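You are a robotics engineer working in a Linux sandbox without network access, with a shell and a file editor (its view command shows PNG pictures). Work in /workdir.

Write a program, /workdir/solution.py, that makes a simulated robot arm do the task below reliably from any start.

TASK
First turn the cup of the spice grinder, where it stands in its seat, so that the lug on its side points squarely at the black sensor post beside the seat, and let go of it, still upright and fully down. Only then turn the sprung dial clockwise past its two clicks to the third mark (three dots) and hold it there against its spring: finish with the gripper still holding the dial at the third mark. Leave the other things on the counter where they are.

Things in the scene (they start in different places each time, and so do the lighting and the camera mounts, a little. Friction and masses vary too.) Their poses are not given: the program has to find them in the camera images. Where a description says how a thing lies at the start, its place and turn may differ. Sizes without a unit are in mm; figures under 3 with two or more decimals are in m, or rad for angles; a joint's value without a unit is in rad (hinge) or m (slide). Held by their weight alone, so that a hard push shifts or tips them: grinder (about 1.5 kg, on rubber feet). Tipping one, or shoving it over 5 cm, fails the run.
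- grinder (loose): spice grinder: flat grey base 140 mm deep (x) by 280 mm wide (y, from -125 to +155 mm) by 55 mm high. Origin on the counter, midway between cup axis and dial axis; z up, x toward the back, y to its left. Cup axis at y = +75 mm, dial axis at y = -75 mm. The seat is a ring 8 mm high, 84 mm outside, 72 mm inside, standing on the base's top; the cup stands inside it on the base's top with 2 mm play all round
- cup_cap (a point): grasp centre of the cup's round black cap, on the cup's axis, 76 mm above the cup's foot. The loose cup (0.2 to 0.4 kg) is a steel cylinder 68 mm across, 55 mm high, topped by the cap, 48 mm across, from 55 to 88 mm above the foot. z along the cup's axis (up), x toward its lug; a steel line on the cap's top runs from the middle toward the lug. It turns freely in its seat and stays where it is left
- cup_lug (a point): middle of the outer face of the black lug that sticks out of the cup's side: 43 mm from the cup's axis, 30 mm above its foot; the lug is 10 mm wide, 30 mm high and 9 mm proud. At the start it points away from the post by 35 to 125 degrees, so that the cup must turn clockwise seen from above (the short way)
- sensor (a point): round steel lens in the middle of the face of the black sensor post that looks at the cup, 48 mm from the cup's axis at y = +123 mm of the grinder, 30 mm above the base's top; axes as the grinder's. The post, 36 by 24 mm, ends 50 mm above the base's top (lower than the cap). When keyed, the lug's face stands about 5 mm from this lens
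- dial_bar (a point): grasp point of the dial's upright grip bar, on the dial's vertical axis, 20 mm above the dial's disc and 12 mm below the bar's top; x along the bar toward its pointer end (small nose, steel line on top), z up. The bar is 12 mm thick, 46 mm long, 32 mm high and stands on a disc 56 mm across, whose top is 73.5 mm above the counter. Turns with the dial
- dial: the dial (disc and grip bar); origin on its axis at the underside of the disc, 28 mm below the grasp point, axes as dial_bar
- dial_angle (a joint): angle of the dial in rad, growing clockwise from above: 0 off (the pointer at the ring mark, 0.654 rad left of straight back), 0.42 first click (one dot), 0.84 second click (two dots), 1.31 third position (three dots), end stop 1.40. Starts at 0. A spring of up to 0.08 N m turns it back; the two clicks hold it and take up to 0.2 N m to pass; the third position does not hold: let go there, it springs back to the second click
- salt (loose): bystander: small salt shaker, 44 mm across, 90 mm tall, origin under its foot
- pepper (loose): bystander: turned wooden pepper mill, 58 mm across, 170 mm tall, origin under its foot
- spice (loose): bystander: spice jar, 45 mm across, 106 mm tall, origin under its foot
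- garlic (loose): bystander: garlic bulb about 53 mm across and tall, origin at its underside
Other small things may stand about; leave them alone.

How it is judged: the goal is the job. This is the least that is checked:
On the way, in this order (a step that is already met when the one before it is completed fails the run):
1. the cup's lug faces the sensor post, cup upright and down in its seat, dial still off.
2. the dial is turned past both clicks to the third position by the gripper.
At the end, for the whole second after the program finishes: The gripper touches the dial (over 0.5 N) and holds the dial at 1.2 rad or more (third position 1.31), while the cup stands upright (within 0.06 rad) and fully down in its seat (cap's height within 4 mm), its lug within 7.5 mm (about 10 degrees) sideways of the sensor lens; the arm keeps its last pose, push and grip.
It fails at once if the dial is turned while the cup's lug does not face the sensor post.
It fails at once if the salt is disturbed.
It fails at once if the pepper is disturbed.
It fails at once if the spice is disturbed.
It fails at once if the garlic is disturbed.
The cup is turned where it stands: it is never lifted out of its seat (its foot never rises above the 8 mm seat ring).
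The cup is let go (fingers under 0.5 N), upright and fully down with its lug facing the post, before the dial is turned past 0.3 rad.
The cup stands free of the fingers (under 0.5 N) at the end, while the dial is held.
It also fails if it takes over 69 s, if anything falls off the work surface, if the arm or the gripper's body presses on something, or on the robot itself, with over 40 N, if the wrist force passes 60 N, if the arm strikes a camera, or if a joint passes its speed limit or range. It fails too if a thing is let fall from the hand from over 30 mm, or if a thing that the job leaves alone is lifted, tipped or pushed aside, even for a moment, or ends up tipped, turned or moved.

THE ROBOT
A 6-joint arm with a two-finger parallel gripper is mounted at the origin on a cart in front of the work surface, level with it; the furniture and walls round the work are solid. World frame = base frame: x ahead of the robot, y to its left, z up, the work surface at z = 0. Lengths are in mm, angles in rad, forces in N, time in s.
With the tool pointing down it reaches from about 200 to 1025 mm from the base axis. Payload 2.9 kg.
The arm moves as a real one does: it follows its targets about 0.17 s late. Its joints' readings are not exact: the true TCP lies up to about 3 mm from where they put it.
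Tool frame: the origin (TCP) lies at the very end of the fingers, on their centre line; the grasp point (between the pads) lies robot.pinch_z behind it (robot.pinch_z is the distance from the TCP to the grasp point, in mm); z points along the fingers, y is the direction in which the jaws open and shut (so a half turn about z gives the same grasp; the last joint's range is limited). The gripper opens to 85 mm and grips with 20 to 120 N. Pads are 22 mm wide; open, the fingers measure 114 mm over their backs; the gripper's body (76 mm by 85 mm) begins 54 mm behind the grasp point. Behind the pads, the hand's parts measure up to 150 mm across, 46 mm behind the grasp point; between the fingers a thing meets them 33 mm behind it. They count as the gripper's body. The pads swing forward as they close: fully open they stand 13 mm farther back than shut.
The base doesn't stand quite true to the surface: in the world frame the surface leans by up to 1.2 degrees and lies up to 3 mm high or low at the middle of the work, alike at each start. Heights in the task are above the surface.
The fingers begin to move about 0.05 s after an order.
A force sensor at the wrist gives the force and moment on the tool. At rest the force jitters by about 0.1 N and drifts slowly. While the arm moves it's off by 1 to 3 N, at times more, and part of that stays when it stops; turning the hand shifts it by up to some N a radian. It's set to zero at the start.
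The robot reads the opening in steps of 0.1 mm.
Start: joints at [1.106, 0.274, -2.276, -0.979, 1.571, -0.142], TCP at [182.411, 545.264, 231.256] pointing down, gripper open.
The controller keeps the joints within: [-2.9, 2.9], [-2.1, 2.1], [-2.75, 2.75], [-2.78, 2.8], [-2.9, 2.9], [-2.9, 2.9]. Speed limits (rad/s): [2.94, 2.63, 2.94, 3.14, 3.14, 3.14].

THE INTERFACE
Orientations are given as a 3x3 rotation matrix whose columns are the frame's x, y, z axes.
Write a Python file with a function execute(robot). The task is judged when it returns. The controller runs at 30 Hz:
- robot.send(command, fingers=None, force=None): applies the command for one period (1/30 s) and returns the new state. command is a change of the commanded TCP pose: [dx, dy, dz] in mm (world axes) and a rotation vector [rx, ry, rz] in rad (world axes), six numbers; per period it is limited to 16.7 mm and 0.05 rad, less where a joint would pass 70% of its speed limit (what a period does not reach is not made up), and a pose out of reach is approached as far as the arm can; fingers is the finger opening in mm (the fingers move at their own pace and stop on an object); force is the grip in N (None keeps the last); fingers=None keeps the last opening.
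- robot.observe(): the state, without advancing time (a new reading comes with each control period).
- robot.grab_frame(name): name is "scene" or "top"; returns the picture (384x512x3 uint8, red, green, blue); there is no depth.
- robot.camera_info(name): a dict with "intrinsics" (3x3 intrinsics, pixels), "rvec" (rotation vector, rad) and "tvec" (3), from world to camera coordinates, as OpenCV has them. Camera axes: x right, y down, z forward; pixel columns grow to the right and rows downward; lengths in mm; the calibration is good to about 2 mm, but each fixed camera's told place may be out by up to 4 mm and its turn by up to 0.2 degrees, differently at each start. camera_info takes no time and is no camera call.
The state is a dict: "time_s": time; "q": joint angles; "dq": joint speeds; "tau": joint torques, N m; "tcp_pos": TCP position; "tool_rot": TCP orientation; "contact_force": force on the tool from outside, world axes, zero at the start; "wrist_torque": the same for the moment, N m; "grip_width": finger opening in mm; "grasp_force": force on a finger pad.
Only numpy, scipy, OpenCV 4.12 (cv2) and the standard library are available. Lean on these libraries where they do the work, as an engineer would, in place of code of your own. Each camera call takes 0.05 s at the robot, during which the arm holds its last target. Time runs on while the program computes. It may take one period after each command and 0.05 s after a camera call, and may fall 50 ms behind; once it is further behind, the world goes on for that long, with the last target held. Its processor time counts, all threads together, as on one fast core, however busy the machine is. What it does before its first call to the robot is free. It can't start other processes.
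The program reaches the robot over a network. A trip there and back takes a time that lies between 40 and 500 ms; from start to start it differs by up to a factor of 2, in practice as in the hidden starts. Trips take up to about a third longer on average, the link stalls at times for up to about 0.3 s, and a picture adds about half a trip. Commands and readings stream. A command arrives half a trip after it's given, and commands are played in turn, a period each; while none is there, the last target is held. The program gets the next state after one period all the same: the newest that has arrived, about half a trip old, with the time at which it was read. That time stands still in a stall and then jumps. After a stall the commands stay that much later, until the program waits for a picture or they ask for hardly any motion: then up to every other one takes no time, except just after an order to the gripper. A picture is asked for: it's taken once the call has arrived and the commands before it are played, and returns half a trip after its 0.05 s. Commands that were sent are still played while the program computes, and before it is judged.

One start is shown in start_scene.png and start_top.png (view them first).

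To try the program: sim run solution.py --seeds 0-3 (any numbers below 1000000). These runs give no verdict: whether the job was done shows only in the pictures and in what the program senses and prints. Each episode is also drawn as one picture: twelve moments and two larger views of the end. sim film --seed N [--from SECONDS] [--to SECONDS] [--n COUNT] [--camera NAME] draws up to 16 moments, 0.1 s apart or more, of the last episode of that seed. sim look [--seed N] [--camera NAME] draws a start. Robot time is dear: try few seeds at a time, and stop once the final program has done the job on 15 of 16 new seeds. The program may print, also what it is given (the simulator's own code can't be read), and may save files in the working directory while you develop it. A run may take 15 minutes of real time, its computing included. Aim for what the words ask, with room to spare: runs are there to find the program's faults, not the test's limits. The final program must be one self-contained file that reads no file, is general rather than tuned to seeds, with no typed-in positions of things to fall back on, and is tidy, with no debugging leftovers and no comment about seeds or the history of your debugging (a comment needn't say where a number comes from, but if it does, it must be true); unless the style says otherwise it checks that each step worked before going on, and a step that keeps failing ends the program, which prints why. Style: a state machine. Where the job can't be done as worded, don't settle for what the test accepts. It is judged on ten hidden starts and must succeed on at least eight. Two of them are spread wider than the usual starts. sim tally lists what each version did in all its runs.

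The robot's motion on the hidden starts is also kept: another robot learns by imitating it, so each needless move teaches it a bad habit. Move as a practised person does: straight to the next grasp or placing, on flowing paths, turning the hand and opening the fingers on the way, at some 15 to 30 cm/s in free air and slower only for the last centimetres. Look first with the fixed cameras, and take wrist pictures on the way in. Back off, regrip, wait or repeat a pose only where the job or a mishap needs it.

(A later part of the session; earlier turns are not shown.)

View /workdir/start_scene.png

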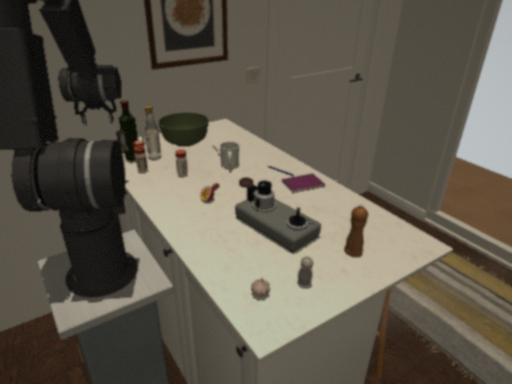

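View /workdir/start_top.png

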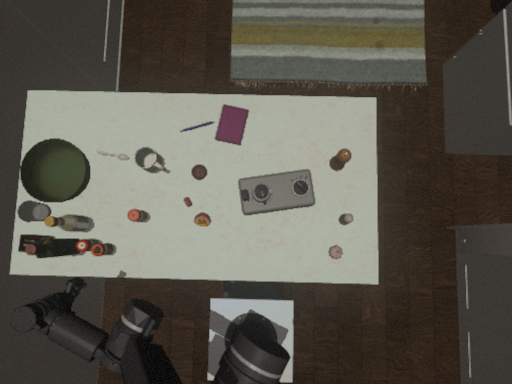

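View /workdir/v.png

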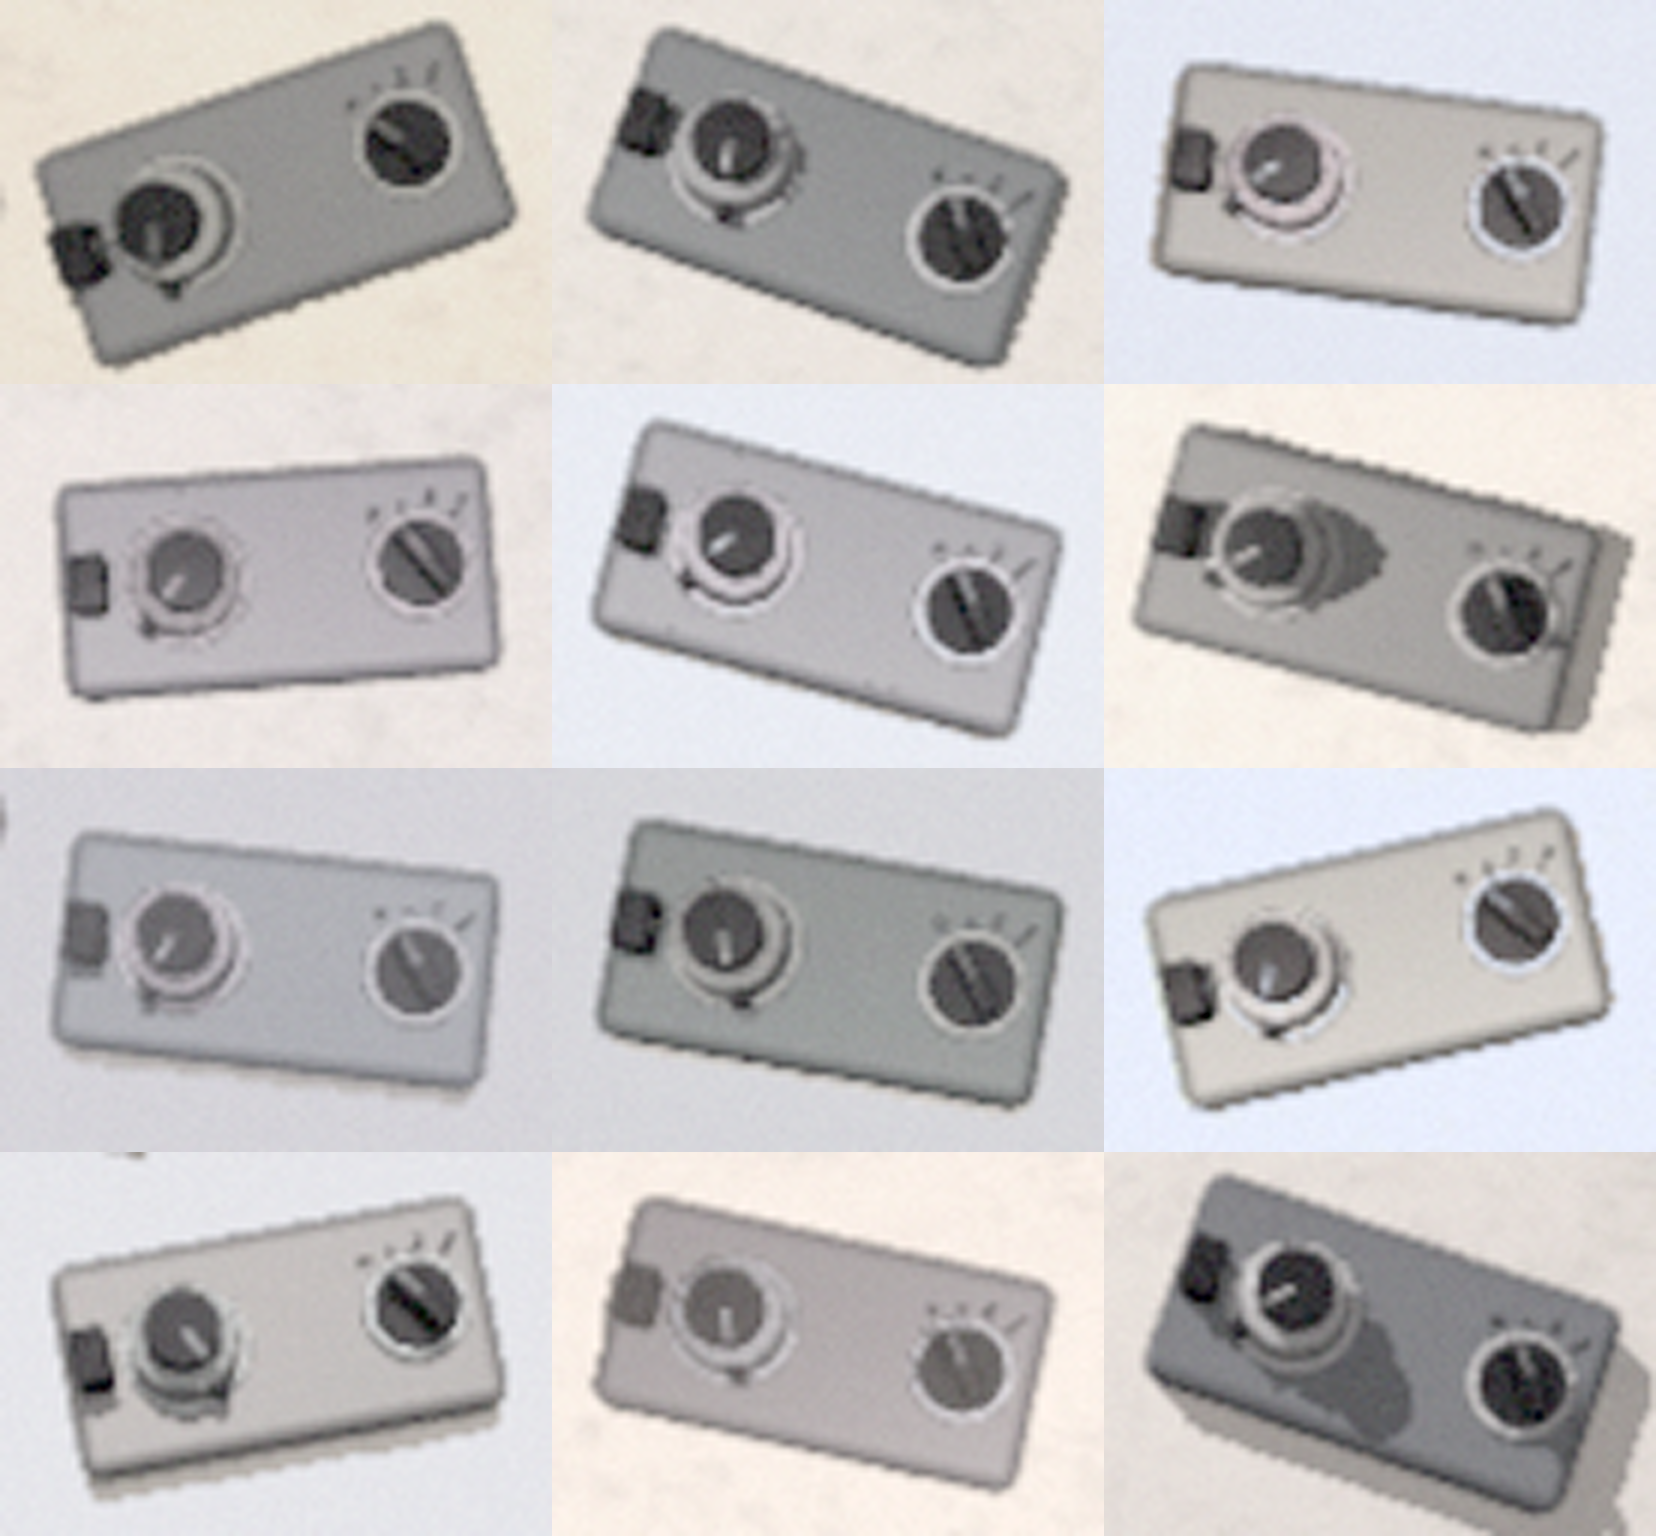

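```bash
cd /workdir; cat > vis.py <<'E'
import itertools
import cv2
import numpy as np
from scipy.optimize import least_squares
from scipy.special import expit

# Grinder geometry, mm, in its own frame (origin on the counter).
BASE_TOP = 55.0
CUP_AXIS = np.array([0.0, 75.0])
DIAL_AXIS = np.array([0.0, -75.0])
CUP_TOP, CAP_TOP = BASE_TOP + 55.0, BASE_TOP + 88.0
DISC_TOP, BAR_TOP = 73.5, 105.5
DIAL_OFF = 0.654            # direction of the pointer at "off", from the grinder's x
DIAL_THIRD = 1.31


def rot2(angle):
    c, s = np.cos(angle), np.sin(angle)
    return np.array([[c, -s], [s, c]])


def wrap(angle, period=2 * np.pi):
    return (angle + period / 2) % period - period / 2


def circle(radius, centre=(0.0, 0.0), n=24):
    a = np.arange(n) * 2 * np.pi / n
    return radius * np.c_[np.cos(a), np.sin(a)] + centre


def box(x0, x1, y0, y1, corner=0.0):
    pts = np.array([[x0, y0], [x1, y0], [x1, y1], [x0, y1]], float)
    if corner:
        pts += corner * np.array([[1, 1], [-1, 1], [-1, -1], [1, -1]])
        pts = np.vstack([circle(corner, p, 12) for p in pts])
    return pts


def prism(outline, *heights):
    return np.vstack([np.c_[outline, np.full(len(outline), z)] for z in heights])


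class Camera:
    def __init__(self, info):
        self.K = np.array(info["intrinsics"], float)
        self.R = cv2.Rodrigues(np.array(info["rvec"], float))[0]
        self.t = np.array(info["tvec"], float).ravel()
        self.centre = -self.R.T @ self.t

    def project(self, points):
        p = (points @ self.R.T + self.t) @ self.K.T
        return p[..., :2] / p[..., 2:]

    def on_level(self, pixel, z):
        ray = self.R.T @ np.linalg.solve(self.K, [pixel[0], pixel[1], 1.0])
        return self.centre + ray * (z - self.centre[2]) / ray[2]


X, Y, YAW, Z, CUP_X, CUP_Y, LUG, DIAL = range(8)
BASE_SIDE = np.vstack([prism(box(-70, 70, -125, 155, 12), 4.0, BASE_TOP - 6), prism(box(-65, 65, -120, 150, 8), BASE_TOP)])
BASE_FACE = prism(box(-66, 66, -121, 151, 9), BASE_TOP)


def grinder_parts(p, eye):
    """Convex parts of the grinder, far to near: (name, world points)."""
    R = rot2(p[YAW])
    cup = CUP_AXIS + p[[CUP_X, CUP_Y]]
    on_cup = lambda o: o @ rot2(np.pi / 2 + p[LUG]).T + cup
    on_dial = lambda o: o @ rot2(DIAL_OFF - p[DIAL]).T + DIAL_AXIS
    post, lug, bar = box(-18, 18, 123, 147, 3), on_cup(box(33, 43, -5, 5)), on_dial(box(-23, 23, -6, 6))
    flat = [("base side", BASE_SIDE), ("base", BASE_FACE),
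            ("seat", prism(circle(42, CUP_AXIS), BASE_TOP, BASE_TOP + 8)),
            ("gap", prism(circle(36, CUP_AXIS), BASE_TOP + 8)),
            ("bezel", prism(circle(35, DIAL_AXIS), BASE_TOP, BASE_TOP + 5))]
    groups = [
        [("post side", prism(post, BASE_TOP, BASE_TOP + 50)), ("post", prism(post, BASE_TOP + 50))],
        [("lug", prism(lug, BASE_TOP + 15, BASE_TOP + 45))],
        [("cup side", prism(circle(34, cup), BASE_TOP + 8, CUP_TOP - 2)), ("cup", prism(circle(33, cup), CUP_TOP)),
         ("cap side", prism(circle(24, cup), CUP_TOP, CAP_TOP - 1)), ("cap", prism(circle(23, cup), CAP_TOP)),
         ("cap line", prism(on_cup(box(3, 21, -1.5, 1.5)), CAP_TOP))],
        [("disc side", prism(circle(28, DIAL_AXIS), DISC_TOP - 10, DISC_TOP)), ("disc", prism(circle(27, DIAL_AXIS), DISC_TOP)),
         ("bar side", prism(bar, DISC_TOP, BAR_TOP)), ("bar", prism(bar, BAR_TOP)),
         ("bar line", prism(on_dial(box(5, 22, -1.2, 1.2)), BAR_TOP))]]
    eye = R.T @ (eye[:2] - p[:2])
    post, lug, cup_g, dial = groups
    lug_in_front = (eye - cup) @ (on_cup(np.array([1.0, 0])) - cup) > 34
    near = [cup_g[:1] + lug + cup_g[1:] if lug_in_front else lug + cup_g]
    near.insert(int(eye[1] > 123), post)
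    parts = flat + near[0] + near[1] + dial
    return [(n, np.c_[q[:, :2] @ R.T + p[:2], q[:, 2] + p[Z]]) for n, q in parts]


class View:
    def __init__(self, cam, image, p, region, blur):
        self.cam, self.blur = cam, blur
        px = cam.project(region)
        lo = np.maximum(np.floor(px.min(0)).astype(int), 0)
        hi = np.minimum(np.ceil(px.max(0)).astype(int) + 1, image.shape[::-1])
        self.lo = lo
        self.grey = image[lo[1]:hi[1], lo[0]:hi[0]]
        mask = np.zeros(self.grey.shape, np.uint8)
        cv2.fillConvexPoly(mask, cv2.convexHull(np.round(px - lo).astype(np.int32)), 1)
        v, u = np.nonzero(mask)
        self.uv = np.c_[u, v]
        self.pixels = (self.uv + lo).astype(np.float32)
        self.values = self.grey[v, u]

    def cover(self, points):
        hull = cv2.convexHull(self.cam.project(points).astype(np.float32))[:, 0]
        edge = np.roll(hull, -1, 0) - hull
        length = np.linalg.norm(edge, axis=1)
        ok = length > 0.02
        normal = np.c_[edge[ok, 1], -edge[ok, 0]] / length[ok, None]
        lo, hi = hull.min(0) - 4, hull.max(0) + 4
        u, v = self.pixels.T
        idx = np.flatnonzero((u > lo[0]) & (u < hi[0]) & (v > lo[1]) & (v < hi[1]))
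        dist = (normal @ self.pixels[idx].T - (normal * hull[ok]).sum(1)[:, None]).max(0)
        return idx, expit(-dist / self.blur)

    def layers(self, p):
        parts = grinder_parts(p, self.cam.centre)
        A = np.zeros((len(parts) + 1, len(self.values)))
        A[0] = 1
        for i in range(len(parts), 0, -1):
            idx, a = self.cover(parts[i - 1][1])
            A[i, idx] = a * A[0, idx]
            A[0, idx] -= A[i, idx]
        return ["counter"] + [n for n, _ in parts], A

    def shades(self, p):
        names, A = self.layers(p)
        s = np.linalg.solve(A @ A.T + 0.02 * np.eye(len(A)), A @ self.values + 0.02*np.median(self.values))
        return dict(zip(names, s)), s @ A

    def residual(self, p):
        return self.shades(p)[1] - self.values


def world(p, pts):
    return np.c_[pts[:, :2] @ rot2(p[YAW]).T + p[:2], pts[:, 2] + p[Z]]

STEP = np.array([1, 1, 0.01, 1, 1, 1, 0.04, 0.04])

def fit(view, p, free, n=12):
    p = p.copy()
    def f(d):
        q = p.copy(); q[free] += d * STEP[free]
        return view.residual(q)
    def jac(d):
        r = f(d)
        return np.array([(f(d + 0.1 * e) - r) / 0.1 for e in np.eye(len(d))]).T
    sol = least_squares(f, np.zeros(len(free)), jac, loss="soft_l1", f_scale=6.0, max_nfev=n, xtol=None, ftol=1e-4)
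    p[free] += sol.x * STEP[free]
    return p


def candidates(cam, grey):
    scale = cam.K[0, 0] / (cam.centre[2] - BAR_TOP)
    logs = np.log(grey + 10).astype(np.float32)
    n = int(np.ceil(38 * scale))
    v, u = np.mgrid[-n:n + 1, -n:n + 1]
    r = np.hypot(u, v) / scale
    mean = lambda m: cv2.filter2D(logs, -1, (m / m.sum()).astype(np.float32))
    ring = (r > 28) & (r < 37)
    around = np.min([mean(ring & m) for m in (u > abs(v), -u > abs(v), v > abs(u), -v > abs(u))], 0)
    score = 0.5 * (around + mean(ring)) - mean(r < 21)
    peak = (score == cv2.dilate(score, np.ones((7, 7)))) & (score > 0.1)
    v, u = np.nonzero(peak)
    best = np.argsort(-score[v, u])[:40]
    out = []
    for i, j in itertools.permutations(best, 2):
        cap = cam.on_level((u[i], v[i]), CAP_TOP - 8)[:2]
        dial = cam.on_level((u[j], v[j]), DISC_TOP)[:2]
        d = cap - dial
        if abs(np.linalg.norm(d) - 150) < 15:
            out.append((min(score[v[i], u[i]], score[v[j], u[j]]), np.r_[(cap + dial) / 2, np.arctan2(-d[0], d[1]), 0, 0, 0, 1.4, 0]))
    return out
E
cat > t1.py <<'E'
from vis import *
import pickle,time
np.set_printoptions(precision=2,suppress=True,linewidth=150)
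ims=[];out=[]
for k in range(12):
    d=pickle.load(open('data/c%02d.pkl'%k,'rb'))
    t=time.time()
    cam=Camera(d['top_info']);g=d['top'][0].mean(2)
    cs=candidates(cam,g);sc=[]
    for s,p in cs:
        v=View(cam,g,p,world(p,prism(box(-85,85,-140,170),0,110)),0.4)
        sh,m=v.shades(p)
        sc.append((np.std(m-v.values)/np.std(v.values),sh['post']/sh['base'],s))
    sc=np.array(sc);i=np.argmin(sc[:,0]+sc[:,1]);p=cs[i][1]
    print(k,len(cs),sc[np.argsort(sc[:,0]+sc[:,1])[:3]].ravel())
    row=[];ps=[]
    for n,b in (('top',0.35),('scene',0.5)):
        cam=Camera(d[n+'_info']);g=d[n][0].mean(2)
        reg=np.vstack([prism(box(-80,80,-135,165),-5,60),prism(circle(35,CUP_AXIS),155),prism(circle(35,DIAL_AXIS),115)])
        v=View(cam,g,p,world(p,reg),b)
        p=fit(v,p,[X,Y,YAW])
        if n=='top':
            a=np.radians(np.arange(10,170,8));c=[]
            for x in a:
                q=p.copy();q[LUG]=x;c.append(np.abs(v.residual(q)).mean())
            p[LUG]=a[np.argmin(c)]
        p=fit(v,p,[X,Y,YAW,CUP_X,CUP_Y,LUG,DIAL])
        print('  ',n,p[:2],p[4:6],np.degrees(p[[2,6,7]]),time.time()-t);ps.append(p)
        m=v.grey.copy();m[v.uv[:,1],v.uv[:,0]]=v.shades(p)[1]
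        for im in (v.grey,m):
            c=np.zeros((80,104));c[:im.shape[0],:im.shape[1]]=im[:80,:104];row.append(c)
    ims.append(np.hstack(row));out.append(ps)
out=np.array(out);print(out[:,1]-out[:,0]);np.save('fits.npy',out)
cv2.imwrite('v.png',cv2.resize((255*(np.vstack(ims[0:12:2][:5]+ims[11:])/210).clip(0,1)**.7).astype(np.uint8),None,fx=4,fy=4,interpolation=cv2.INTER_CUBIC))
E
OMP_NUM_THREADS=1 python3 t1.py
```

View /workdir/v.png

```text
0 31 [0.29 0.37 1.   0.76 0.18 0.36 0.89 0.17 0.5 ]
   top [466.6  198.09] [ 0.94 -0.31] [18.11 68.9   5.44] 2.4054951667785645
   scene [469.94 196.7 ] [-0.14 -1.06] [17.63 81.12  3.14] 3.3288378715515137
1 37 [0.31 0.39 0.8  0.74 0.06 0.42 0.89 0.18 0.48]
   top [605.07   2.13] [0.78 1.65] [-19.48 101.61  -4.69] 2.142824649810791
   scene [603.25   0.74] [0.76 3.97] [-20.15 101.48  -3.92] 2.9836525917053223
2 47 [0.34 0.41 0.72 0.76 0.08 0.45 0.76 0.16 0.46]
   top [571.02 -14.78] [-0.82 -0.23] [-8.69 39.57  0.64] 2.2524759769439697
   scene [571.58 -14.15] [-3.03 -4.63] [-8.73 25.16 -6.4 ] 3.2789955139160156
3 43 [0.36 0.45 0.54 0.75 0.07 0.5  0.75 0.12 0.5 ]
   top [550.48 -80.66] [ 0.39 -0.07] [ 3.52 50.61  2.4 ] 1.9322154521942139
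   scene [548.56 -79.23] [-3.99 -1.65] [ 2.85 26.53 -5.95] 3.1425957679748535
4 51 [0.36 0.43 0.92 0.72 0.08 0.51 0.67 0.29 0.86]
   top [562.3  -62.94] [ 0.82 -0.44] [-16.94  50.34   0.46] 2.0227956771850586
   scene [562.25 -64.48] [-1.1  -0.83] [-17.19  38.07  -2.52] 2.9240660667419434
5 54 [0.44 0.36 0.49 0.79 0.05 0.49 0.83 0.16 0.39]
   top [453.51  53.94] [0.08 2.11] [-16.44  38.45  -9.42] 2.4489247798919678
   scene [446.86  52.6 ] [-1.22 10.75] [-17.18  26.25 -10.04] 3.680201768875122
6 45 [0.72 0.09 0.47 0.36 0.54 0.52 0.78 0.19 0.42]
   top [336.39 628.08] [-12.53 -15.45] [ -6.35 125.06 -66.84] 3.4809207916259766
   scene [339.61 569.76] [-42.83 -61.5 ] [-20.9  167.13 -90.59] 5.258582592010498
7 49 [0.27 0.47 0.68 0.76 0.06 0.45 0.8  0.15 0.44]
   top [570.09  71.21] [-0.22  0.63] [-10.91 109.63  -0.49] 2.2844038009643555
   scene [565.58  68.43] [-2.52 -1.19] [-11.43 122.88  -4.09] 3.2537505626678467
8 44 [0.74 0.06 0.49 0.43 0.43 0.77 0.8  0.16 0.43]
   top [340.09 631.48] [-15.84 -12.47] [ -5.86 118.45 -24.97] 3.4910738468170166
   scene [355.53 583.78] [-54.33 -57.22] [-15.65 113.4  -83.44] 5.128332614898682
9 34 [0.71 0.06 0.55 0.45 0.43 0.55 0.93 0.25 0.71]
   top [335.7  623.48] [-2.63 -0.25] [ -3.62 102.16  -2.25] 2.9522175788879395
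   scene [346.95 569.83] [-51.44 -35.52] [-11.38 148.69   7.71] 4.810731649398804
10 40 [0.23 0.54 0.55 0.77 0.16 0.29 0.91 0.29 0.47]
   top [545.4  38.7] [ 0.9  -0.41] [-14.07 110.6    1.47] 1.8833823204040527
   scene [550.62  43.7 ] [-0.53 -0.87] [-14.24 114.46  -2.6 ] 2.6721718311309814
11 34 [0.52 0.41 1.03 0.91 0.13 0.53 0.91 0.17 0.38]
   top [585.03 -91.67] [1.17 2.99] [-18.72  44.05  -0.73] 2.4740352630615234
   scene [ 579.04 -100.41] [4.08 5.52] [-20.57  56.89  -2.17] 4.493990182876587
[[  3.33  -1.39  -0.01   0.    -1.08  -0.75   0.21  -0.04]
 [ -1.82  -1.38  -0.01   0.    -0.02   2.32  -0.     0.01]
 [  0.55   0.63  -0.     0.    -2.21  -4.4   -0.25  -0.12]
 [ -1.92   1.42  -0.01   0.    -4.38  -1.58  -0.42  -0.15]
 [ -0.06  -1.54  -0.     0.    -1.91  -0.39  -0.21  -0.05]
 [ -6.66  -1.34  -0.01   0.    -1.3    8.65  -0.21  -0.01]
 [  3.21 -58.32  -0.25   0.   -30.3  -46.06   0.73  -0.41]
 [ -4.51  -2.78  -0.01   0.    -2.3   -1.82   0.23  -0.06]
 [ 15.44 -47.69  -0.17   0.   -38.49 -44.74  -0.09  -1.02]
 [ 11.25 -53.65  -0.14   0.   -48.81 -35.27   0.81   0.17]
 [  5.22   5.    -0.     0.    -1.43  -0.47   0.07  -0.07]
 [ -5.99  -8.74  -0.03   0.     2.91   2.53   0.22  -0.03]]
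```

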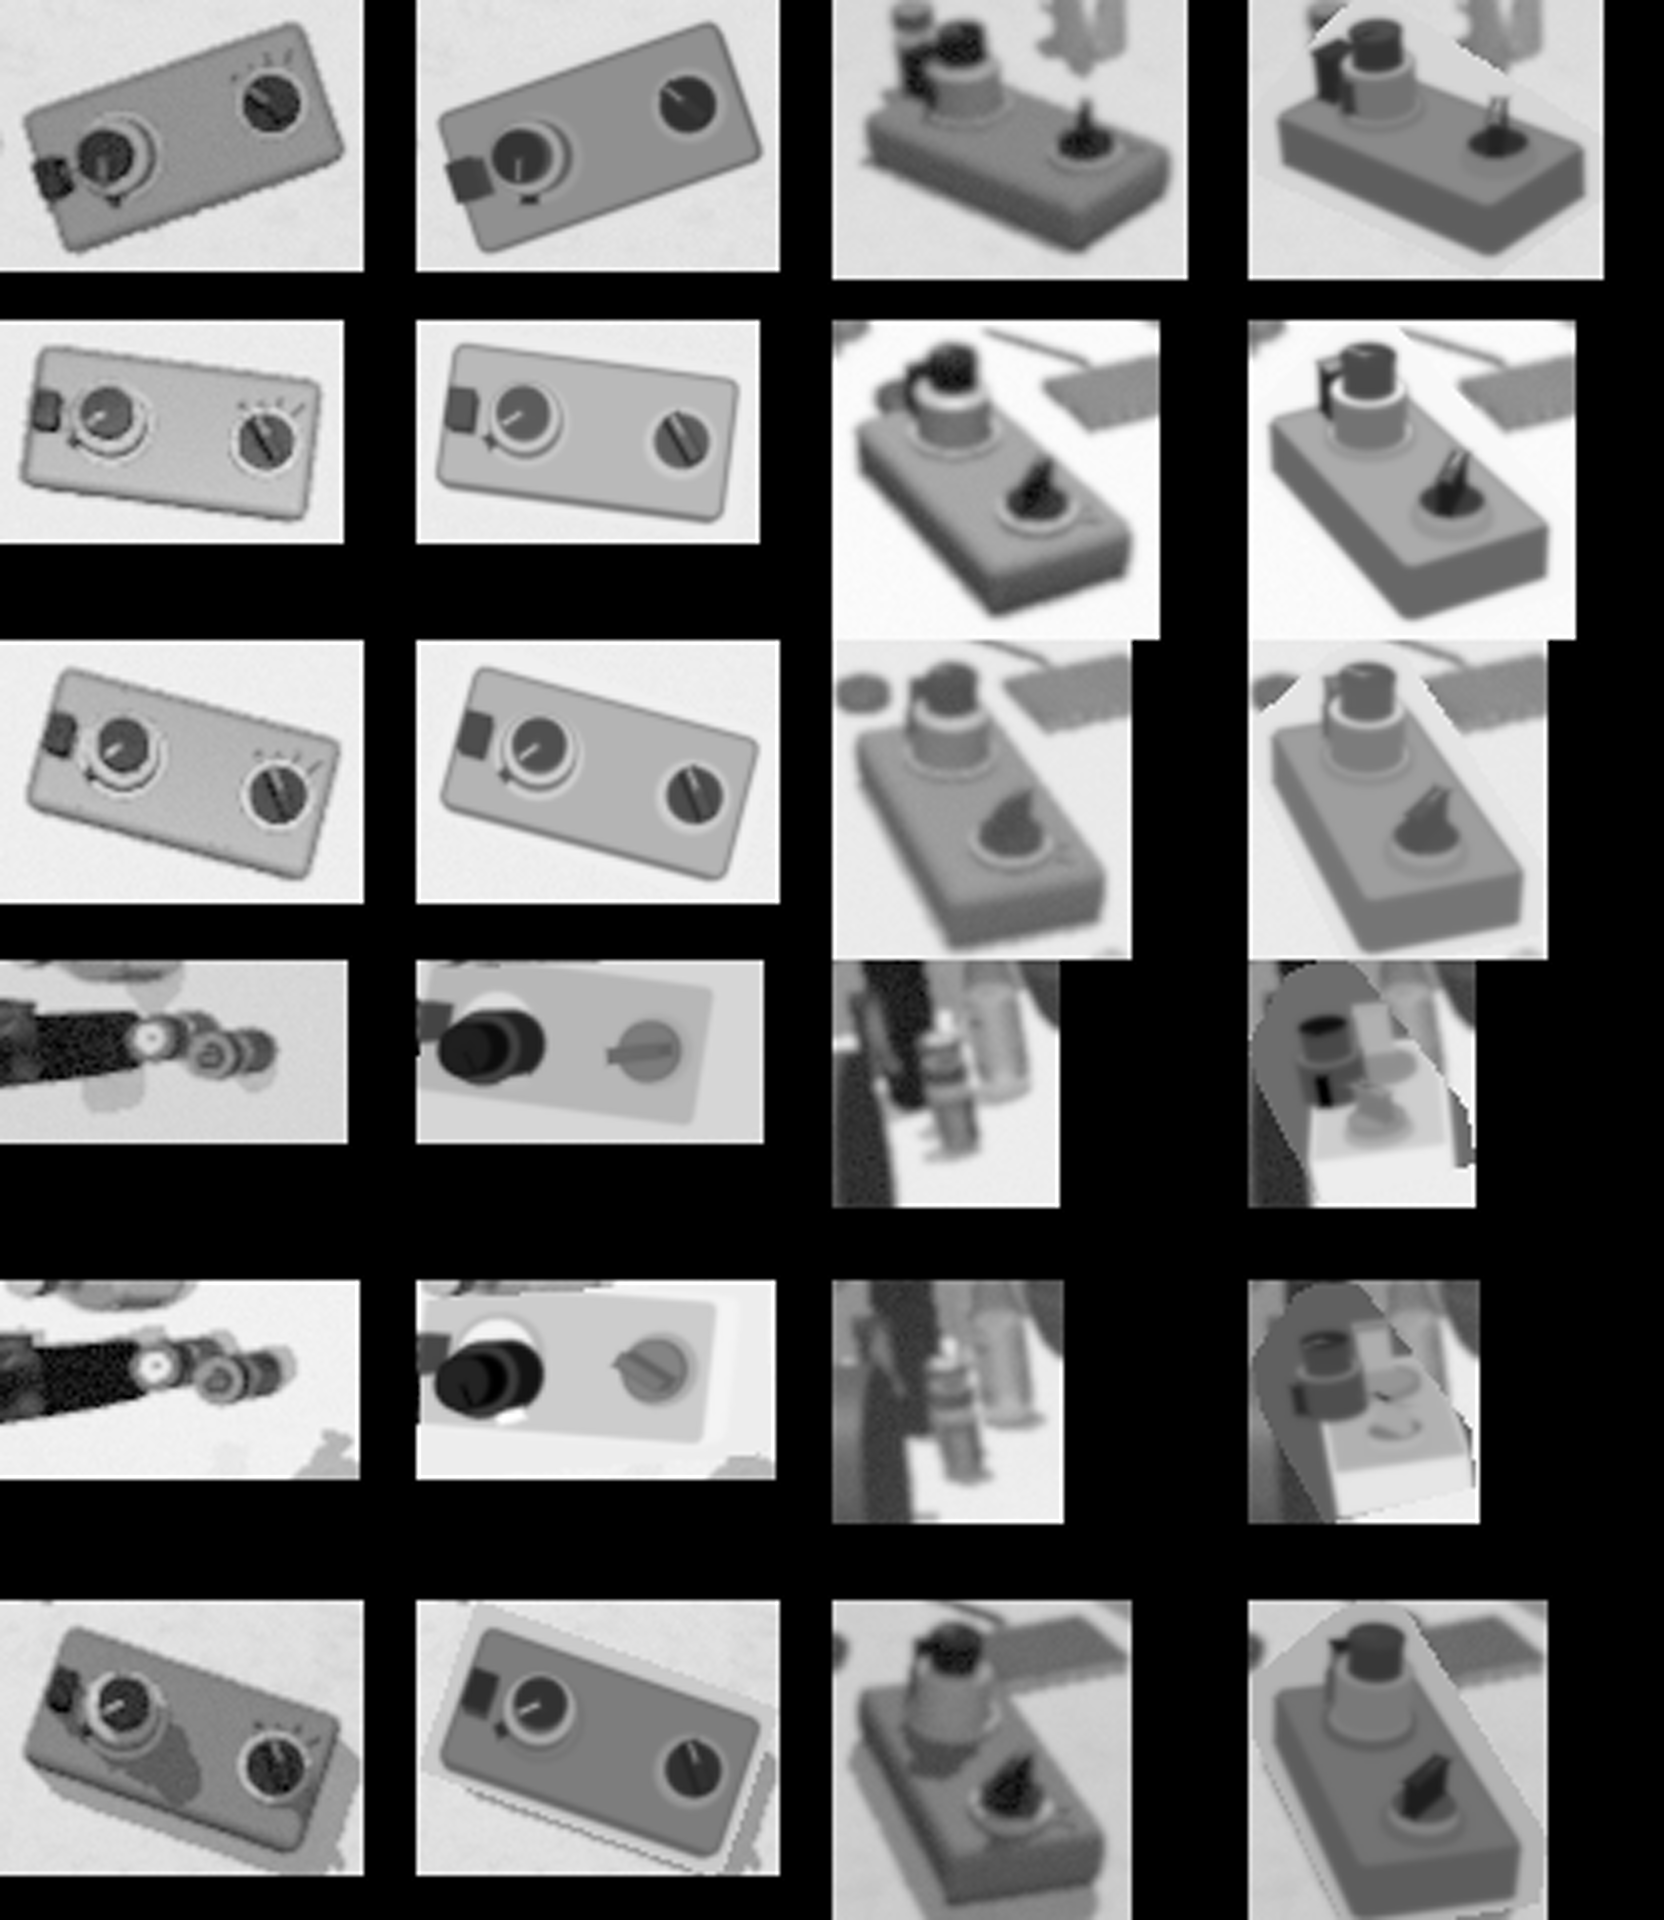

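```bash
cd /workdir; python3 - <<'E'
s=open('vis.py').read()
head=s[:s.index('X, Y, YAW')]
open('vis.py','w').write(head+'''X, Y, YAW, Z, CUP_X, CUP_Y, LUG, DIAL = range(8)
STEP = np.array([1, 1, 0.01, 1, 1, 1, 0.05, 0.05])
G=dict(bez=34.,bezh=4.,discz=62.,disctop=26.5,captop=22.,capz=2.5,cuptop=32.,cupz=2.,l0=3.,l1=21.,postin=2.,postc=4.,basein=5.,basez=6.,basec=12.,bartop=4.5,barl=23.,top=0.5,scene=0.9,foot=4.,lw=1.5,lugtop=45.,lugr=43.)

def build():
    g=type('g',(),G)
    bevel=lambda lo,hi,z0,z1,z2: np.vstack([prism(lo,z0,z1),prism(hi,z2)])
    base, base_top = box(-70, 70, -125, 155, g.basec), box(-70+g.basein, 70-g.basein, -125+g.basein, 155-g.basein, 8)
    post, post_top = box(-18, 18, 123, 147, g.postc), box(-18+g.postin, 18-g.postin, 123+g.postin, 147-g.postin, 3)
    bar, bar_top = box(-g.barl, g.barl, -6, 6, 3), box(-g.barl+2, g.barl-2, -g.bartop, g.bartop, 2)
    return {
     "base side": ("base", bevel(base, base_top, g.foot, BASE_TOP-g.basez, BASE_TOP)),
     "base": ("base", prism(base_top, BASE_TOP)),
     "seat side": ("base", prism(circle(42, CUP_AXIS), BASE_TOP, BASE_TOP + 8)),
     "seat": ("base", prism(circle(41.5, CUP_AXIS), BASE_TOP + 8)),
     "gap": ("base", prism(circle(36, CUP_AXIS), BASE_TOP + 8)),
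     "bezel side": ("base", prism(circle(g.bez, DIAL_AXIS), BASE_TOP, BASE_TOP + g.bezh)),
     "bezel": ("base", prism(circle(g.bez-.5, DIAL_AXIS), BASE_TOP + g.bezh)),
     "post side": ("base", bevel(post, post_top, BASE_TOP, BASE_TOP+48, BASE_TOP+50)),
     "post": ("base", prism(post_top, BASE_TOP+50)),
     "cup side": ("cup", bevel(circle(34), circle(g.cuptop), BASE_TOP+8, CUP_TOP-g.cupz, CUP_TOP)),
     "lug": ("cup", prism(box(33.6, g.lugr, -5, 5), BASE_TOP + 15, BASE_TOP + g.lugtop)),
     "cup": ("cup", prism(circle(g.cuptop), CUP_TOP)),
     "cap side": ("cup", bevel(circle(24), circle(g.captop), CUP_TOP, CAP_TOP-g.capz, CAP_TOP)),
     "cap": ("cup", prism(circle(g.captop), CAP_TOP)),
     "cap line": ("cup", prism(box(g.l0, g.l1, -g.lw, g.lw), CAP_TOP)),
     "disc side": ("dial", bevel(circle(28), circle(g.disctop), g.discz, DISC_TOP-1.5, DISC_TOP)),
     "disc": ("dial", prism(circle(g.disctop), DISC_TOP)),
     "bar side": ("dial", bevel(bar, bar_top, DISC_TOP, BAR_TOP-2, BAR_TOP)),
     "bar": ("dial", prism(bar_top, BAR_TOP)),
     "bar line": ("dial", prism(box(5, 22, -1.2, 1.2), BAR_TOP))}
PARTS=build()

def place(p, body, pts):
    centre, angle = {"base": (np.zeros(2), 0.0), "cup": (CUP_AXIS + p[[CUP_X, CUP_Y]], np.pi / 2 + p[LUG]),
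                     "dial": (DIAL_AXIS, DIAL_OFF - p[DIAL])}[body]
    out = pts + np.r_[p[:2] + rot2(p[YAW]) @ centre, p[Z]]
    out[:, :2] += pts[:, :2] @ (rot2(p[YAW] + angle) - np.eye(2)).T
    return out

class View:
    SUB = 6
    def __init__(self, cam, image, p, regions, blur):
        self.cam, self.blur = cam, blur
        hulls = [cam.project(place(p, "base", r)) for r in regions]
        px = np.vstack(hulls)
        self.lo = lo = np.maximum(np.floor(px.min(0)).astype(int) - 2, 0)
        hi = np.ceil(px.max(0)).astype(int) + 3
        self.grey = image[lo[1]:hi[1], lo[0]:hi[0]]
        mask = np.zeros(self.grey.shape, np.uint8)
        for h in hulls:
            cv2.fillConvexPoly(mask, cv2.convexHull(np.round(h - lo).astype(np.int32)), 1)
        self.mask = mask > 0
        self.values = self.grey[self.mask]
        h, w = mask.shape
        self.cell = np.arange(h * w).reshape(h, w).repeat(self.SUB, 0).repeat(self.SUB, 1) * (len(PARTS) + 1)

    def labels(self, p):
        frames = {}
        for body in ("base", "cup", "dial"):
            o = place(p, body, np.vstack([np.zeros(3), np.eye(3)]))
            frames[body] = (o[1:] - o[0], o[0])
        order = list(enumerate(PARTS.values(), 1))
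        eye = frames["cup"][0] @ (self.cam.centre - frames["cup"][1])
        if eye[0] < 34:
            order[9], order[10] = order[10], order[9]
        img = np.zeros(self.cell.shape, np.uint8)
        for label, (body, pts) in order:
            px = (self.cam.project(pts @ frames[body][0] + frames[body][1]) - self.lo + 0.5) * self.SUB - 0.5
            cv2.fillConvexPoly(img, cv2.convexHull(np.round(px * 16).astype(np.int32)), label, cv2.LINE_8, 4)
        return img

    def smooth(self, img):
        return cv2.GaussianBlur(img, (5, 5), self.blur)[self.mask]

    def shades(self, p):
        n = len(PARTS) + 1
        count = np.bincount((self.cell + self.labels(p)).ravel(), minlength=self.mask.size * n)
        A = self.smooth(count.reshape(*self.mask.shape, n).astype(np.float32) / self.SUB ** 2).astype(float)
        s = np.linalg.solve(A.T @ A + 0.01 * np.eye(n), A.T @ self.values + 0.01 * np.median(self.values))
        return s, A @ s

    def render(self, p, s):
        table = np.zeros(256, np.float32); table[:len(s)] = s
        return self.smooth(cv2.resize(cv2.LUT(self.labels(p), table), self.mask.shape[::-1], interpolation=cv2.INTER_AREA))

    def fit(self, p, free, rounds=5):
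        p = p.copy()
        for _ in range(rounds):
            s, model = self.shades(p)
            J = np.array([self.render(p + d, s) - self.render(p - d, s) for d in np.diag(STEP)[free]]).T / 2
            r = self.values - model
            w = (1 + (r / 8) ** 2) ** -0.5
            d = np.linalg.solve(J.T @ (J * w[:, None]) + 20 * np.eye(len(free)), J.T @ (w * r)).clip(-3, 3)
            p[free] += d * STEP[free]
            if np.abs(d).max() < 0.1:
                break
        return p

NAMES=['counter']+list(PARTS)
CUP_REGION=[np.vstack([prism(circle(50,CUP_AXIS),BASE_TOP,BASE_TOP+45),prism(circle(31,CUP_AXIS),CAP_TOP+5)]),prism(box(-24,24,120,150),BASE_TOP,BASE_TOP+50)]
DIAL_REGION=[np.vstack([prism(circle(40,DIAL_AXIS),BASE_TOP),prism(circle(30,DIAL_AXIS),BAR_TOP+3)])]
WHOLE=[np.vstack([prism(box(-80,80,-135,165),-5,60),prism(circle(35,CUP_AXIS),155),prism(circle(35,DIAL_AXIS),115)])]

'''+s[s.index('def candidates'):s.index('    out = []')]+'''    dark = np.vstack([prism(circle(14, CUP_AXIS, 12), CAP_TOP), prism(circle(19, DIAL_AXIS, 12), DISC_TOP), prism(box(-10, 10, 131, 139, 2)[::4], BASE_TOP + 50)])
    plain = prism(np.vstack([np.mgrid[-55:56:22, -25:11:17].reshape(2, -1).T, [(x, y) for x in (-55, 55) for y in (-110, 115, 135)]]), BASE_TOP)
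    out = []
    for i, j in itertools.permutations(best, 2):
        cap = cam.on_level((u[i], v[i]), CAP_TOP - 8)[:2]
        dial = cam.on_level((u[j], v[j]), DISC_TOP)[:2]
        d = cap - dial
        if abs(np.linalg.norm(d) - 150) < 15:
            p = np.r_[(cap + dial) / 2, np.arctan2(-d[0], d[1]), 0, 0, 0, 1.4, 0]
            a, b = (map_coordinates(logs, cam.project(place(p, "base", q)).T[::-1], order=1, mode="nearest") for q in (dark, plain))
            out.append(((np.median(b) - a.reshape(3, -1).mean(1).max()) / (0.1 + np.mean(abs(b - np.median(b))) + np.ptp(a.reshape(3, -1).mean(1))), p))
    return sorted(out, key=lambda c: -c[0])
''')
s=open('vis.py').read().replace('from scipy.special import expit','from scipy.ndimage import map_coordinates');open('vis.py','w').write(s)
E
cat > t2.py <<'E'
import vis
from vis import *
import pickle,time
np.set_printoptions(precision=2,suppress=True,linewidth=170)
D=[pickle.load(open('data/c%02d.pkl'%k,'rb')) for k in range(12)]
V=[]
for k,d in enumerate(D):
    t=time.time()
    cam=Camera(d['top_info']);g=d['top'][0].mean(2)
    cs=candidates(cam,g);p=cs[0][1];print(k,np.array([c[0] for c in cs[:3]]),time.time()-t)
    for n in('top','scene'):
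        cam=Camera(d[n+'_info']);g=d[n][0].mean(2)
        v=View(cam,g,p,WHOLE,G[n]);p=v.fit(p,[X,Y,YAW])
        v=View(cam,g,p,CUP_REGION+DIAL_REGION,G[n])
        if n=='top':
            a=np.radians(np.arange(10,170,8));c=[]
            for x in a:
                q=p.copy();q[LUG]=x;c.append(np.abs(v.shades(q)[1]-v.values).mean())
            p[LUG]=a[np.argmin(c)]
        p=v.fit(p,[X,Y,YAW,CUP_X,CUP_Y,LUG]);V.append([n,v,p,View(cam,g,p,WHOLE,G[n])])
        print('  ',n,p[:2],p[4:6],np.degrees(p[[2,6,7]]),time.time()-t)
def cost(i):
    vis.PARTS=build();c=0
    for e in V:
        v=e[i];v.blur=G[e[0]];r=v.shades(e[2])[1]-v.values;c+=np.mean(np.sqrt(r*r+16))
    return c/len(V)
for it in range(4):
    for key in G:
        i=3 if key in('basein','basez','basec','foot') else 1
        st=0.07 if key in('top','scene') else 0.8
        c0=cost(i)
        for sg in(1,-1):
            for _ in range(4):
                G[key]+=sg*st;c=cost(i)
                if c<c0-1e-3:c0=c
                else:G[key]-=sg*st;break
    print(cost(1),{k:round(x,2) for k,x in G.items()})
    for e in V:e[2]=e[1].fit(e[2],[X,Y,YAW,CUP_X,CUP_Y,LUG])
ims=[]
for n,v,p,w in V:
    print('  ',n,p[:2],p[4:6],np.degrees(p[[2,6,7]]))
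    m=w.grey.copy();m[w.mask]=w.shades(p)[1]
    for im in (w.grey,m):
        c=np.zeros((80,104));c[:im.shape[0],:im.shape[1]]=im[:80,:104];ims.append(c)
ims=[np.hstack(ims[i:i+4]) for i in range(0,48,4)]
cv2.imwrite('v.png',cv2.resize((255*(np.vstack([ims[i] for i in (0,2,5,9,11)])/210).clip(0,1)**.7).astype(np.uint8),None,fx=4,fy=4,interpolation=cv2.INTER_CUBIC))
E
OMP_NUM_THREADS=1 python3 t2.py
```

View /workdir/v.png

```text
0 [6.1  2.01 1.59] 0.5999314785003662
   top [467.85 198.55] [-0.39  0.07] [18.04 72.33  0.  ] 0.9667694568634033
   scene [471.16 196.14] [0.63 1.15] [18.23 81.51  0.  ] 1.2886555194854736
1 [3.38 1.91 0.81] 0.6050477027893066
   top [606.37   3.1 ] [-0.52  0.75] [-19.93 102.55   0.  ] 0.9450714588165283
   scene [604.38   3.37] [1.36 3.31] [-19.86 100.87   0.  ] 1.2120988368988037
2 [3.03 0.87 0.83] 0.6343131065368652
   top [571.07 -15.04] [-0.63  0.28] [-8.8  40.78  0.  ] 0.9915399551391602
   scene [570.49 -15.25] [-0.75 -1.02] [-8.18 33.06  0.  ] 1.341101884841919
3 [2.87 2.56 1.31] 0.577815055847168
   top [490.77 120.85] [-2.38  4.49] [-146.74  155.56    0.  ] 1.0652728080749512
   scene [494.32 118.75] [-3.56 12.28] [-149.74  162.8     0.  ] 1.343029499053955
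4 [3.3  2.37 1.73] 0.6229288578033447
   top [562.93 -63.04] [ 0.47 -0.24] [-16.98  51.18   0.  ] 0.8822858333587646
   scene [562.46 -64.5 ] [-0.07  1.4 ] [-17.12  45.39   0.  ] 1.1262903213500977
5 [1.71 1.62 0.75] 0.5902731418609619
   top [454.14  55.66] [-0.47 -0.18] [-16.72  36.34   0.  ] 0.909231424331665
   scene [448.26  57.91] [-1.5   1.89] [-16.94  36.44   0.  ] 1.202953815460205
6 [3.29 1.42 0.75] 0.6251115798950195
   top [541.32  -8.63] [1.1  0.47] [-4.56 65.53  0.  ] 1.0016334056854248
   scene [543.11  -3.78] [0.23 1.47] [-5.55 68.3   0.  ] 1.3454301357269287
7 [3.07 0.75 0.68] 0.6257195472717285
   top [570.52  71.42] [-0.33  0.75] [-10.88 109.79   0.  ] 1.0019371509552002
   scene [566.05  68.83] [-1.98 -0.35] [-11.27 118.97   0.  ] 1.3137681484222412
8 [3.29 1.18 1.09] 0.6426160335540771
   top [557.29  75.28] [ 0.6  -0.17] [11.24 69.76  0.  ] 1.0374748706817627
   scene [561.17  76.66] [-1.39  1.93] [10.31 82.52  0.  ] 1.3525478839874268
9 [2.2  1.27 1.04] 0.6479077339172363
   top [623.58 -41.91] [1.   0.45] [ 10.92 118.81   0.  ] 1.0101525783538818
   scene [619.66 -37.56] [3.21 3.14] [ 11.65 119.49   0.  ] 1.3576042652130127
10 [3.93 1.76 1.33] 0.6742122173309326
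   top [546.01  38.81] [ 0.45 -0.15] [-14.2  111.65   0.  ] 1.0029096603393555
   scene [550.67  42.64] [-0.24  2.3 ] [-14.51 114.62   0.  ] 1.3302152156829834
11 [2.96 1.11 0.32] 0.6552197933197021
   top [587.57 -90.44] [-0.41  1.21] [-18.77  44.97   0.  ] 1.1106395721435547
   scene [585.98 -95.64] [-2.42  0.97] [-20.64  40.76   0.  ] 1.4554495811462402
10.787074253617524 {'bez': 32.4, 'bezh': 7.2, 'discz': 62.0, 'disctop': 26.5, 'captop': 22.0, 'capz': 3.3, 'cuptop': 33.6, 'cupz': 1.2, 'l0': 3.0, 'l1': 21.0, 'postin': 0.4, 'postc': 3.2, 'basein': 6.6, 'basez': 9.2, 'basec': 13.6, 'bartop': 5.3, 'barl': 23.8, 'top': 0.64, 'scene': 1.18, 'foot': 4.8, 'lw': 2.3, 'lugtop': 45.8, 'lugr': 43.0}
10.566848485601804 {'bez': 32.4, 'bezh': 8.0, 'discz': 65.2, 'disctop': 26.5, 'captop': 22.0, 'capz': 3.3, 'cuptop': 33.6, 'cupz': 1.2, 'l0': 2.2, 'l1': 21.0, 'postin': 0.4, 'postc': 1.6, 'basein': 5.8, 'basez': 12.4, 'basec': 13.6, 'bartop': 5.3, 'barl': 23.0, 'top': 0.64, 'scene': 1.32, 'foot': 4.0, 'lw': 2.3, 'lugtop': 46.6, 'lugr': 43.8}
10.497383007967057 {'bez': 31.6, 'bezh': 8.8, 'discz': 66.0, 'disctop': 26.5, 'captop': 22.0, 'capz': 3.3, 'cuptop': 33.6, 'cupz': 0.4, 'l0': 2.2, 'l1': 21.0, 'postin': 0.4, 'postc': 1.6, 'basein': 5.8, 'basez': 15.6, 'basec': 13.6, 'bartop': 5.3, 'barl': 23.0, 'top': 0.64, 'scene': 1.32, 'foot': 4.0, 'lw': 2.3, 'lugtop': 47.4, 'lugr': 43.0}
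10.44712317367071 {'bez': 32.4, 'bezh': 9.6, 'discz': 66.8, 'disctop': 26.5, 'captop': 22.0, 'capz': 3.3, 'cuptop': 33.6, 'cupz': 0.4, 'l0': 2.2, 'l1': 21.0, 'postin': 0.4, 'postc': 1.6, 'basein': 5.8, 'basez': 15.6, 'basec': 15.2, 'bartop': 4.5, 'barl': 23.0, 'top': 0.64, 'scene': 1.32, 'foot': 4.0, 'lw': 2.3, 'lugtop': 47.4, 'lugr': 43.0}
   top [467.92 198.43] [0.03 0.98] [18.13 72.67  0.  ]
   scene [471.63 195.68] [0.23 1.45] [18.   82.22  0.  ]
   top [606.87   3.22] [-1.07  0.68] [-20.08 102.94   0.  ]
   scene [607.1    5.76] [ 0.22 -0.  ] [-19.97 102.21   0.  ]
   top [571.32 -15.04] [-0.81  0.35] [-8.88 41.1   0.  ]
   scene [571.   -15.11] [-1.26 -1.56] [-8.24 33.3   0.  ]
   top [488.25 122.72] [-1.75 13.85] [-147.15  151.94    0.  ]
   scene [488.81 113.68] [-7.27 18.98] [-148.64  160.27    0.  ]
   top [563.06 -62.97] [ 0.69 -0.28] [-17.01  51.43   0.  ]
   scene [564.92 -62.51] [-2.04 -0.63] [-17.34  38.18   0.  ]
   top [454.36  56.11] [-0.68 -0.78] [-16.87  37.41   0.  ]
   scene [449.46  60.93] [-1.49  0.62] [-16.4  36.4   0. ]
   top [541.29  -8.51] [1.27 0.56] [-4.55 65.5   0.  ]
   scene [544.5  -3. ] [-1.59  0.6 ] [-5.96 66.59  0.  ]
   top [570.63  71.53] [-0.17  0.86] [-10.86 109.96   0.  ]
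   scene [567.06  69.76] [-2.45 -1.69] [-11.2  115.82   0.  ]
   top [557.36  75.64] [ 0.74 -0.39] [11.17 70.13  0.  ]
   scene [562.91  78.03] [-2.01  2.61] [10.28 88.59  0.  ]
   top [623.98 -42.01] [0.87 0.64] [ 10.99 116.84   0.  ]
   scene [620.21 -36.66] [3.89 2.4 ] [ 12.26 118.72   0.  ]
   top [546.17  38.99] [ 0.63 -0.16] [-14.17 111.95   0.  ]
   scene [551.1  42.4] [-0.86  2.15] [-14.86 114.     0.  ]
   top [588.05 -90.47] [-0.87  1.26] [-18.91  45.38   0.  ]
   scene [586.13 -96.54] [-3.2  3.3] [-21.27  40.03   0.  ]
```

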